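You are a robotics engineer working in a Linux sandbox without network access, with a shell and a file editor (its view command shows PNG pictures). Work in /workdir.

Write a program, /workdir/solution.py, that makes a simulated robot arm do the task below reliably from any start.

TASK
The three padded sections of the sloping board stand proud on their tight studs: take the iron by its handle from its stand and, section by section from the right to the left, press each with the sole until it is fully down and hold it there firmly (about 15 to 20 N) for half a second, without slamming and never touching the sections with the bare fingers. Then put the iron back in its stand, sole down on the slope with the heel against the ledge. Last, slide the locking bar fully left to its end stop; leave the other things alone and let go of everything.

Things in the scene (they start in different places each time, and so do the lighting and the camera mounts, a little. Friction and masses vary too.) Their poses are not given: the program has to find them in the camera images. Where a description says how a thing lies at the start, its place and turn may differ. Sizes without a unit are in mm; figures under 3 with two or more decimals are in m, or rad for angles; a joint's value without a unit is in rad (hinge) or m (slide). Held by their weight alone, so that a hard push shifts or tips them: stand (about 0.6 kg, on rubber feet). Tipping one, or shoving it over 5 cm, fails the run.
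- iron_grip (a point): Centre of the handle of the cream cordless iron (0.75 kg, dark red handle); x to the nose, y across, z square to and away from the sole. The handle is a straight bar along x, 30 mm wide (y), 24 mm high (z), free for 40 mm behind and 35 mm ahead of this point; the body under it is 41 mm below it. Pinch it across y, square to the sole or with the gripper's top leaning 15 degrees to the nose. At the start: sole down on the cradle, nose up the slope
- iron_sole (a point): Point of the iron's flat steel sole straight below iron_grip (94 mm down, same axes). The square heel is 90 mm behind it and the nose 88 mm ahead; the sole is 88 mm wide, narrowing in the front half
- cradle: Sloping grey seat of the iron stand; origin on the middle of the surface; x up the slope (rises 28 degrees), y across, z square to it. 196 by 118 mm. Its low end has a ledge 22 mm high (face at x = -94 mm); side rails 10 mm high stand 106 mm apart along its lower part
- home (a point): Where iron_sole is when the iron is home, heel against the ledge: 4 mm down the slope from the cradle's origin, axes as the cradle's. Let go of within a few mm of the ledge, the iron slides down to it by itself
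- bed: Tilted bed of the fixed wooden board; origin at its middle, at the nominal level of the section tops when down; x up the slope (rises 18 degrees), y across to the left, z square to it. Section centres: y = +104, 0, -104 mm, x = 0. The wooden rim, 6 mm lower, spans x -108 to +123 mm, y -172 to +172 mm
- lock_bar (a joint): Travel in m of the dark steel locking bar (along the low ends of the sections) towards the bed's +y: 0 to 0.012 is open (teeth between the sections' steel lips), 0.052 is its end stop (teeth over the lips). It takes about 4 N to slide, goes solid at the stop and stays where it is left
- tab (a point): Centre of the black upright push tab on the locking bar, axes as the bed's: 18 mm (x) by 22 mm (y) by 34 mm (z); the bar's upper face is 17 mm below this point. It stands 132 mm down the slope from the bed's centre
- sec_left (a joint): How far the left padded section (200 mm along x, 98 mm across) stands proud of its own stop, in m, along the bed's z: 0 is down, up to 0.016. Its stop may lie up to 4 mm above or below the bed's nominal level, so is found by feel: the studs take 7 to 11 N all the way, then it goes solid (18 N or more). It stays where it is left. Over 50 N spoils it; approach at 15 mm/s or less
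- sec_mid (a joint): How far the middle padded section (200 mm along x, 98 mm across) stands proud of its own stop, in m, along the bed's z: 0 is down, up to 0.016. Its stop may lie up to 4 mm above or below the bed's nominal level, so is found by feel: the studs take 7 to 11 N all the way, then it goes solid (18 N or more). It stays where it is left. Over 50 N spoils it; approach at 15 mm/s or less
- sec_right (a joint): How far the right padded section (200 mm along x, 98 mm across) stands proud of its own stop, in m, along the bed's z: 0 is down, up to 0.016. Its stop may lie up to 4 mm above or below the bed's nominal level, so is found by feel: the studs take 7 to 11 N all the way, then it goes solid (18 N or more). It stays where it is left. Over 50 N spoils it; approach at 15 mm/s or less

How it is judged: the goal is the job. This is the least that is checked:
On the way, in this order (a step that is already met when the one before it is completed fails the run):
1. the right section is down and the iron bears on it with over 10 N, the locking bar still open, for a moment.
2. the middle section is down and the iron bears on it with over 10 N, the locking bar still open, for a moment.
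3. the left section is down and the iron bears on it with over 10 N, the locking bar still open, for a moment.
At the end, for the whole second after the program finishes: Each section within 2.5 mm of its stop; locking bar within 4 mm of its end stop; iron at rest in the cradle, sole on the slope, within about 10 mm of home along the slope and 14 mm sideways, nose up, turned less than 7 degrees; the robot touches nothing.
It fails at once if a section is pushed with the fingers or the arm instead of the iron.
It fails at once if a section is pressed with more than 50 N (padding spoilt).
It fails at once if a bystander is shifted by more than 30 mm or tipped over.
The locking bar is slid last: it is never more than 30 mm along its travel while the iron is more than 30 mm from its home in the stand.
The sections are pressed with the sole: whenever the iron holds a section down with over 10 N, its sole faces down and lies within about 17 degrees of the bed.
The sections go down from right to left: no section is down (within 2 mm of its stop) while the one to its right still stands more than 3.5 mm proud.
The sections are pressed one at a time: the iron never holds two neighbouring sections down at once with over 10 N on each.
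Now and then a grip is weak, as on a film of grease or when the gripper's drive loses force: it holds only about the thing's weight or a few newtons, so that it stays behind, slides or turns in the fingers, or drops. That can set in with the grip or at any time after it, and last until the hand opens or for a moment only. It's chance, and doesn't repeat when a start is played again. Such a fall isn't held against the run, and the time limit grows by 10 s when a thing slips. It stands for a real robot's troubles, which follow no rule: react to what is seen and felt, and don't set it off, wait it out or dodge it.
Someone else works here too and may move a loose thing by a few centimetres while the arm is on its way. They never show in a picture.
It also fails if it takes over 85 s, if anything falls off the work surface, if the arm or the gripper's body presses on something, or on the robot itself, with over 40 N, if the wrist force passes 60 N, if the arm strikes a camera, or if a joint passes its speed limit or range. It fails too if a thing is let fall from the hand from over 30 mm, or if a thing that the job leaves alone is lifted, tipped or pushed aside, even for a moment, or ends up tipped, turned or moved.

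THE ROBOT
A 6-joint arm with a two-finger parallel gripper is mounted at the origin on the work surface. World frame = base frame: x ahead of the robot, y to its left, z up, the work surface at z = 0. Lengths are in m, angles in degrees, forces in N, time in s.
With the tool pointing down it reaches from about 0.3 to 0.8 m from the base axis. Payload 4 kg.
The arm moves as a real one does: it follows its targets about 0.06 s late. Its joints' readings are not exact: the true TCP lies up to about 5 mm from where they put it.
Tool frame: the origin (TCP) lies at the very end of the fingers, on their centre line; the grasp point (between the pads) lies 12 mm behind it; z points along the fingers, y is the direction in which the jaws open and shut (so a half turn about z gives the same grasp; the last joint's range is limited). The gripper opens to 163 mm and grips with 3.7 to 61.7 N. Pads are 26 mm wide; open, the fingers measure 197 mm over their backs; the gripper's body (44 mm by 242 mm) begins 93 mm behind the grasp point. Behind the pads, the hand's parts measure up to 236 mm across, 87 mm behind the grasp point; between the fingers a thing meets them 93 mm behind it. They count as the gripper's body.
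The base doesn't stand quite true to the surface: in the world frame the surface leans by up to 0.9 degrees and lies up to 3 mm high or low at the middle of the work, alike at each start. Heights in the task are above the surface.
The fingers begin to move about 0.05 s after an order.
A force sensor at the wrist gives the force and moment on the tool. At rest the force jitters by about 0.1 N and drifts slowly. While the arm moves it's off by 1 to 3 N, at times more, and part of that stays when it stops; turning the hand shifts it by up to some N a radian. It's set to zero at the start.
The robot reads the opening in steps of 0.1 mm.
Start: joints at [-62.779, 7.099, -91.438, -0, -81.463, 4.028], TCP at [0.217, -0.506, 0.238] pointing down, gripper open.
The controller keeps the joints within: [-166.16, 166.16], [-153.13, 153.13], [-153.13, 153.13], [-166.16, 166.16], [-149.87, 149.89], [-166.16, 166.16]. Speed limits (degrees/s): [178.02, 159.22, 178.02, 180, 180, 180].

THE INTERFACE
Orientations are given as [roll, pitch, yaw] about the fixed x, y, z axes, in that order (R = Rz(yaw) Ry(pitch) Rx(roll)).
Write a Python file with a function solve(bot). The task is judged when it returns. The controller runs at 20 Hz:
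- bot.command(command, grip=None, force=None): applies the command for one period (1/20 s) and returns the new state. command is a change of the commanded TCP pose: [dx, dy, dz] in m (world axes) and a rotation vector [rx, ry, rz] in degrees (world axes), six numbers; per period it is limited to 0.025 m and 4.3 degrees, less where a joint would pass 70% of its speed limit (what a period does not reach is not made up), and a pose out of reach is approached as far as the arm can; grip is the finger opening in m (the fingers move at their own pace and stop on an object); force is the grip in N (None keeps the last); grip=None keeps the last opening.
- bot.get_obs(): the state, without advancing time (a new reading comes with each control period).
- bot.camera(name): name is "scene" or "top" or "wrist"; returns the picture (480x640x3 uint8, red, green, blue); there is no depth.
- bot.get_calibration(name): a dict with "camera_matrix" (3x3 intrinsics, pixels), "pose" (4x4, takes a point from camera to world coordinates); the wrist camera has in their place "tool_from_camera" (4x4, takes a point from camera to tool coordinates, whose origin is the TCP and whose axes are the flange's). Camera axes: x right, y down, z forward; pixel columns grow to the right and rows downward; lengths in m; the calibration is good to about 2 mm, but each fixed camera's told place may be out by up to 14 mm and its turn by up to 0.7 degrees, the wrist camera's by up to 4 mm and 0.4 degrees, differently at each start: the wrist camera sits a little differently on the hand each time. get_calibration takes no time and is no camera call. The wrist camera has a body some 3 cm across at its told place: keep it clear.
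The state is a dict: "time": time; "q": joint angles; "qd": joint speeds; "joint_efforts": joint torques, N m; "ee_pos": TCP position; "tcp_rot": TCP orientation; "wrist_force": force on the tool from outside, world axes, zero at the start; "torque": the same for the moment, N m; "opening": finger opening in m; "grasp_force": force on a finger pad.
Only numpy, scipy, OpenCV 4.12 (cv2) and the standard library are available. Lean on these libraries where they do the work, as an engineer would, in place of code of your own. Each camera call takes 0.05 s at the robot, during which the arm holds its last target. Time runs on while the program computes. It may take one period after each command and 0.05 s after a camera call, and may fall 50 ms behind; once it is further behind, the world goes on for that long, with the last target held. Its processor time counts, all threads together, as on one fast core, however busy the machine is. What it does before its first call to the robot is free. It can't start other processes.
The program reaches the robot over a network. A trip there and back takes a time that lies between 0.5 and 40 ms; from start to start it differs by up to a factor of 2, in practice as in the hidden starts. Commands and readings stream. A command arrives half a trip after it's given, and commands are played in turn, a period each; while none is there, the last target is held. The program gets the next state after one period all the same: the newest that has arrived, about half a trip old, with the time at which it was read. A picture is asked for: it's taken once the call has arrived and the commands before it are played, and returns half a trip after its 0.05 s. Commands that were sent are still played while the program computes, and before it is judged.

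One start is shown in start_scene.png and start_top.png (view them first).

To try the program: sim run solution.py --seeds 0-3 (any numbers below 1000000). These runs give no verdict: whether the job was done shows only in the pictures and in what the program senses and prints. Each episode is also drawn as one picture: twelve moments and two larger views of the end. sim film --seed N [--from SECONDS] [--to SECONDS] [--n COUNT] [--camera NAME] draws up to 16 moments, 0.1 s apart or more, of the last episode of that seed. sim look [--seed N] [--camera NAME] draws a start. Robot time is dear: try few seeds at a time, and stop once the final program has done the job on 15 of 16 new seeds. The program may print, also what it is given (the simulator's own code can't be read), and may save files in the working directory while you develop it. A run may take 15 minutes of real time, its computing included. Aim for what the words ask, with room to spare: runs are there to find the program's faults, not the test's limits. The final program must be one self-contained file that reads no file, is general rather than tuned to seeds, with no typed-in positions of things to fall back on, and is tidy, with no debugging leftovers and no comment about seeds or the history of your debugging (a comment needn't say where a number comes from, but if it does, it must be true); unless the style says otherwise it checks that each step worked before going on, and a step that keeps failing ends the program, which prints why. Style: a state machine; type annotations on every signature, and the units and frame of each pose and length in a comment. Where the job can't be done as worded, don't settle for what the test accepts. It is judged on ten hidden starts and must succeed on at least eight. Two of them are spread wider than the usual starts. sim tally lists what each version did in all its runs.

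View /workdir/start_scene.png

View /workdir/start_top.png

```bash
cd /workdir; ls -la; sim --help; sim run --help; sim look --help; sim film --help; python3 -V; nproc
```

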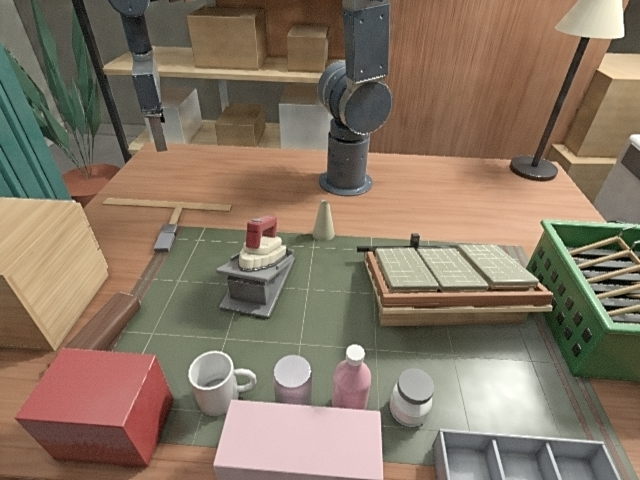

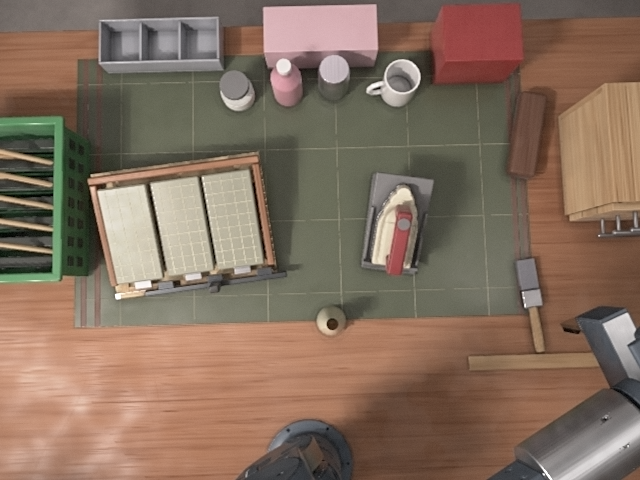

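```text
total 864
drwxr-xr-x  3 agent agent   4096 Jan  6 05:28 .
drwxr-xr-x 23 root  root    4096 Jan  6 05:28 ..
drwxr-xr-x  2 agent agent   4096 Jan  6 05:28 pics
-rw-r--r--  1 agent agent 474054 Jan  1  1970 start_scene.png
-rw-r--r--  1 agent agent 396431 Jan  1  1970 start_top.png
usage: sim [-h] {run,look,film,tally} ...

positional arguments:
  {run,look,film,tally}

options:
  -h, --help            show this help message and exit
usage: sim run [-h] [--seeds SEEDS] [--film] program

positional arguments:
  program

options:
  -h, --help     show this help message and exit
  --seeds SEEDS
  --film
usage: sim look [-h] [--seed SEED] [--camera CAMERA]

options:
  -h, --help       show this help message and exit
  --seed SEED
  --camera CAMERA
usage: sim film [-h] [--seed SEED] [--from START] [--to STOP] [--n N]
                [--camera CAMERA]

options:
  -h, --help       show this help message and exit
  --seed SEED
  --from START
  --to STOP
  --n N
  --camera CAMERA
Python 3.13.15
4
```

```bash
cd /workdir; for s in 0 1 2 3 4 5 6 7; do sim look --seed $s --camera top; done; sim look --seed 0 --camera wrist; sim look --seed 1; ls -la pics; sim tally
```

```text
picture: /workdir/pics/look_1.png
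picture: /workdir/pics/look_2.png
picture: /workdir/pics/look_3.png
picture: /workdir/pics/look_4.png
picture: /workdir/pics/look_5.png
picture: /workdir/pics/look_6.png
picture: /workdir/pics/look_7.png
picture: /workdir/pics/look_8.png
picture: /workdir/pics/look_9.png
picture: /workdir/pics/look_10.png
total 3956
drwxr-xr-x 2 agent agent   4096 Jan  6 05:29 .
drwxr-xr-x 3 agent agent   4096 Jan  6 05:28 ..
-rw-r--r-- 1 agent agent 397418 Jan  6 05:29 look_1.png
-rw-r--r-- 1 agent agent 464842 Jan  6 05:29 look_10.png
-rw-r--r-- 1 agent agent 404118 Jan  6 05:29 look_2.png
-rw-r--r-- 1 agent agent 404082 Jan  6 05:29 look_3.png
-rw-r--r-- 1 agent agent 391754 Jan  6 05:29 look_4.png
-rw-r--r-- 1 agent agent 396998 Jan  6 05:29 look_5.png
-rw-r--r-- 1 agent agent 392417 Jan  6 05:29 look_6.png
-rw-r--r-- 1 agent agent 399120 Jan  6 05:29 look_7.png
-rw-r--r-- 1 agent agent 400439 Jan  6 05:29 look_8.png
-rw-r--r-- 1 agent agent 375726 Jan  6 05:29 look_9.png
no runs yet
```

```bash
cd /workdir; python3 -c "
import cv2,numpy as np
im=[cv2.imread(f'pics/look_{i}.png') for i in range(1,11)]
print([i.shape for i in im])
cv2.imwrite('m1.png',np.vstack([np.hstack(im[0:3]),np.hstack(im[3:6]),np.hstack(im[6:9])]))
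"
```

View /workdir/m1.png

```text
[(480, 640, 3), (480, 640, 3), (480, 640, 3), (480, 640, 3), (480, 640, 3), (480, 640, 3), (480, 640, 3), (480, 640, 3), (480, 640, 3), (480, 640, 3)]
```

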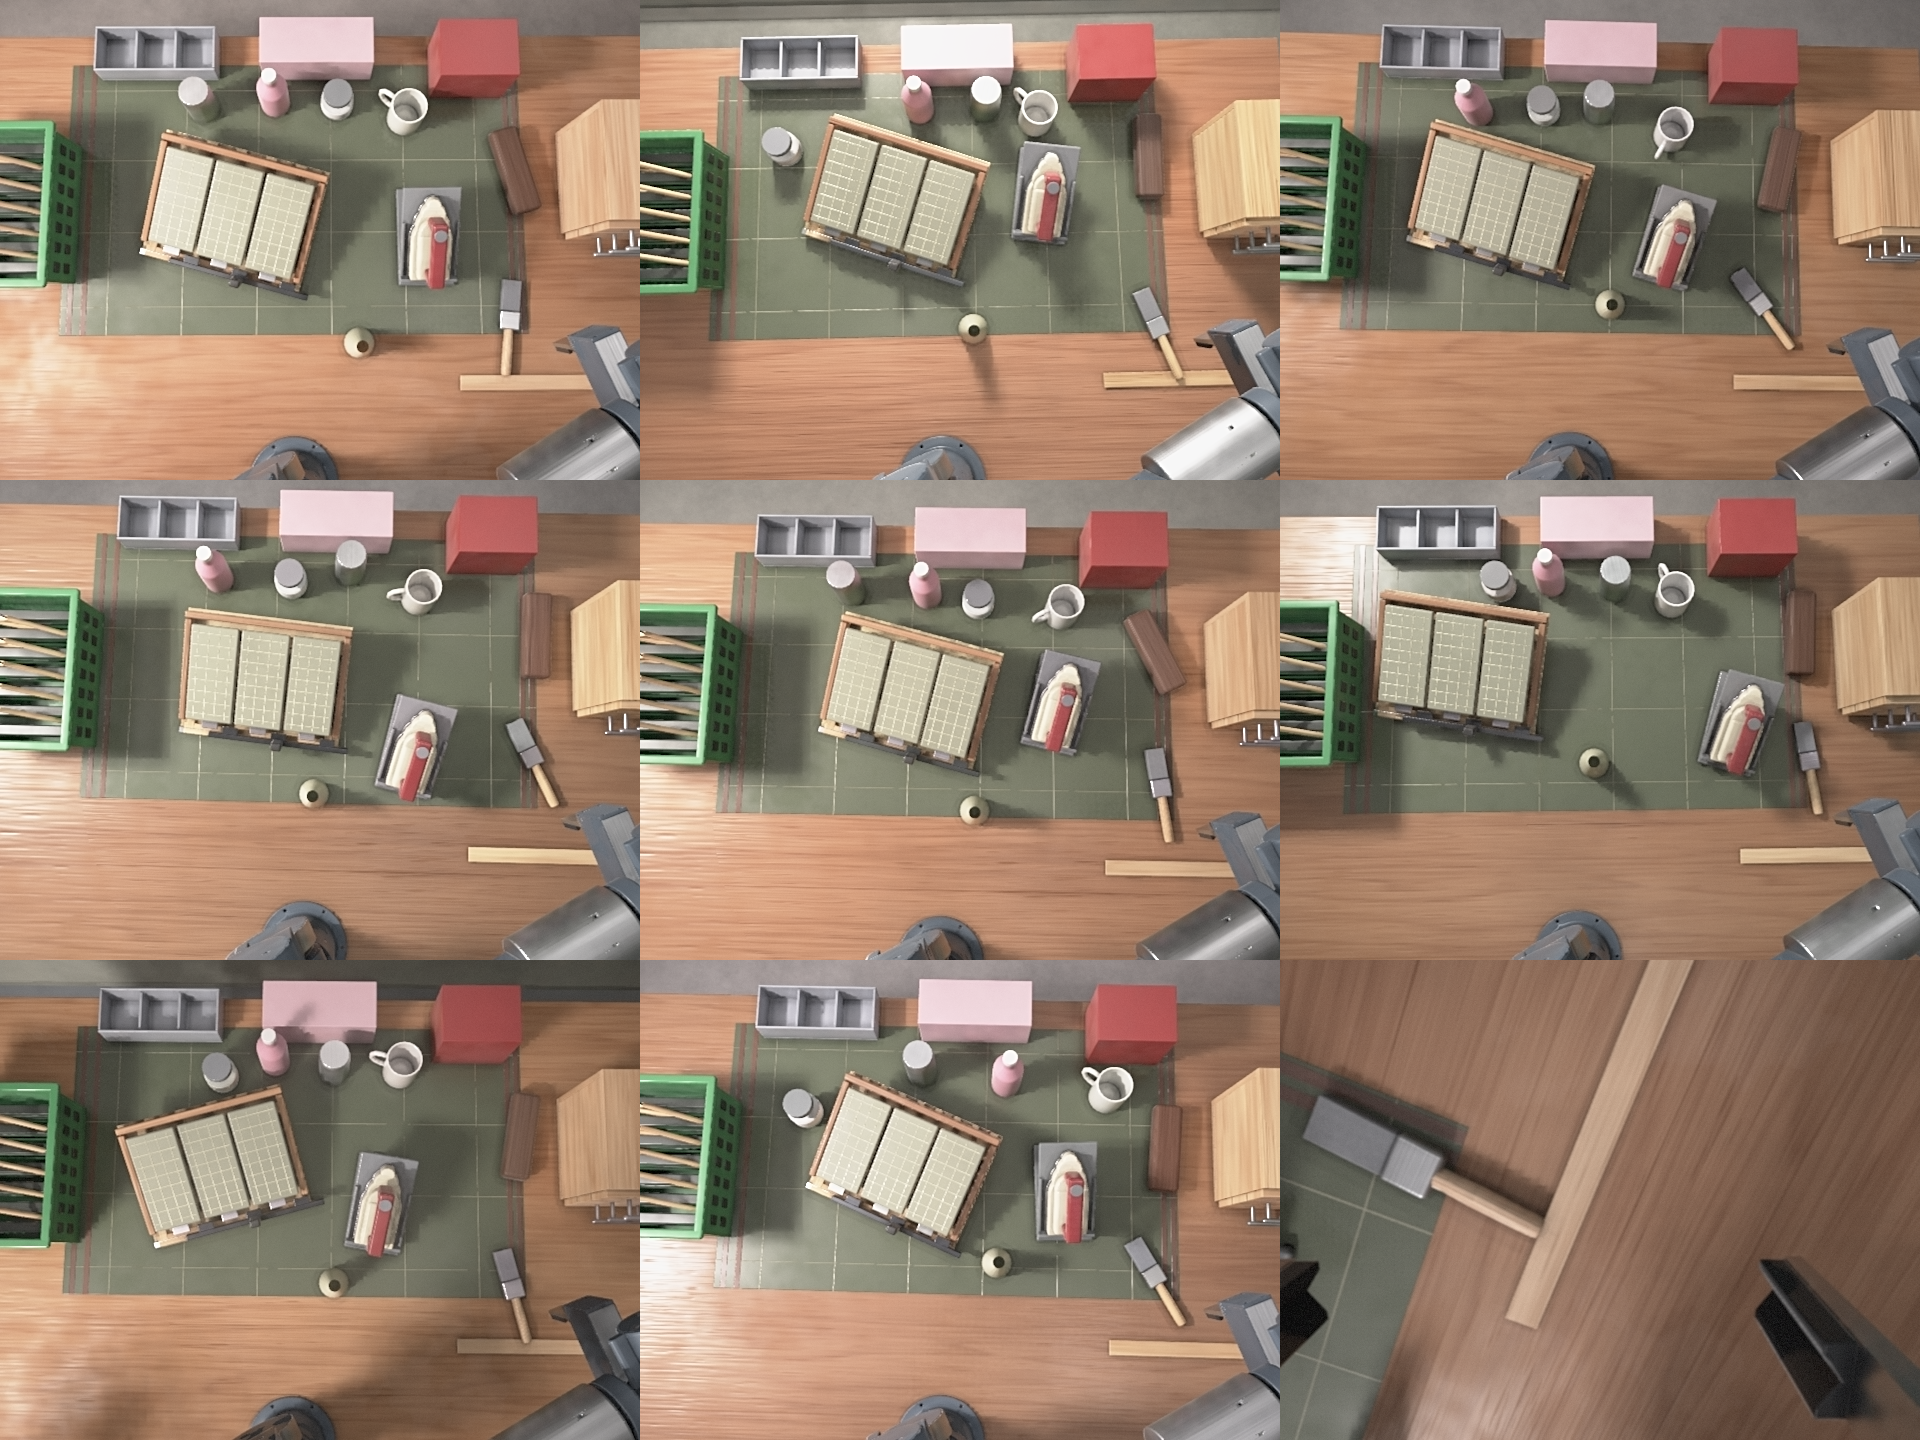

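```bash
cd /workdir; mkdir -p dev data; cat > dev/p0.py <<'E'
import numpy as np, pickle
def solve(bot):
    np.set_printoptions(precision=4,suppress=True)
    print(bot.get_obs())
    for n in ('scene','top','wrist'):
        print(n,bot.get_calibration(n))
    for i in range(3):
        s=bot.command([0]*6); print(s['time'])
    bot.camera('top'); print(bot.get_obs()['time'])
E
sim run dev/p0.py --seeds 0
```

```text
seed 0: ran (1.53 s)
  peaks (forces smoothed over 0.04 s; joint_speed as a share of its limit): {'wrist_N': 0.02, 'joint_speed': 0.0}
  printed:
    {'time': 0.0, 'q': array([-62.7792,   7.1243, -91.5036,   0.0029, -81.4633,   4.0272]), 'qd': array([ 0.0347, -0.0189, -0.0626, -0.0261, -0.0374, -0.0023]), 'joint_efforts': array([  0.003 , -28.384 ,  23.5607,  -0.8995,   0.0139,   0.0204]), 'ee_pos': array([ 0.2164, -0.5051,  0.2377]), 'tcp_rot': array([179.9964,   0.0912, -66.8068]), 'wrist_force': array([0., 0., 0.]), 'torque': array([-0.    , -0.0005,  0.0003]), 'grasp_force': 0.0, 'opening': 0.163308}
    scene {'camera_matrix': array([[394.0737,   0.    , 320.4991],
           [  0.    , 394.0737, 239.2911],
           [  0.    ,   0.    ,   1.    ]]), 'pose': array([[-0.0758,  0.6532, -0.7534,  1.1699],
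           [ 0.997 ,  0.0627, -0.046 , -0.0111],
           [ 0.0173, -0.7546, -0.6559,  0.7152],
           [ 0.    ,  0.    ,  0.    ,  1.    ]])}
    top {'camera_matrix': array([[585.2351,   0.    , 325.0702],
           [  0.    , 585.2351, 225.8004],
           [  0.    ,   0.    ,   1.    ]]), 'pose': array([[-0.013 , -0.9924,  0.122 ,  0.3855],
           [-0.9999,  0.0134,  0.0024, -0.0692],
           [-0.004 , -0.122 , -0.9925,  1.2718],
           [ 0.    ,  0.    ,  0.    ,  1.    ]])}
    wrist {'camera_matrix': array([[502.9509,   0.    , 320.0552],
           [  0.    , 502.9509, 238.4479],
           [  0.    ,   0.    ,   1.    ]]), 'tool_from_camera': array([[-0.0008, -0.9578, -0.2876,  0.0848],
           [ 1.    , -0.0006, -0.0009,  0.0235],
           [ 0.0007, -0.2876,  0.9578, -0.1736],
           [ 0.    ,  0.    ,  0.    ,  1.    ]])}
    0.0333
    0.0833
    0.1333
    0.2167
seed 0 drawn, picture: /workdir/pics/film_1_0.png
1 run
```

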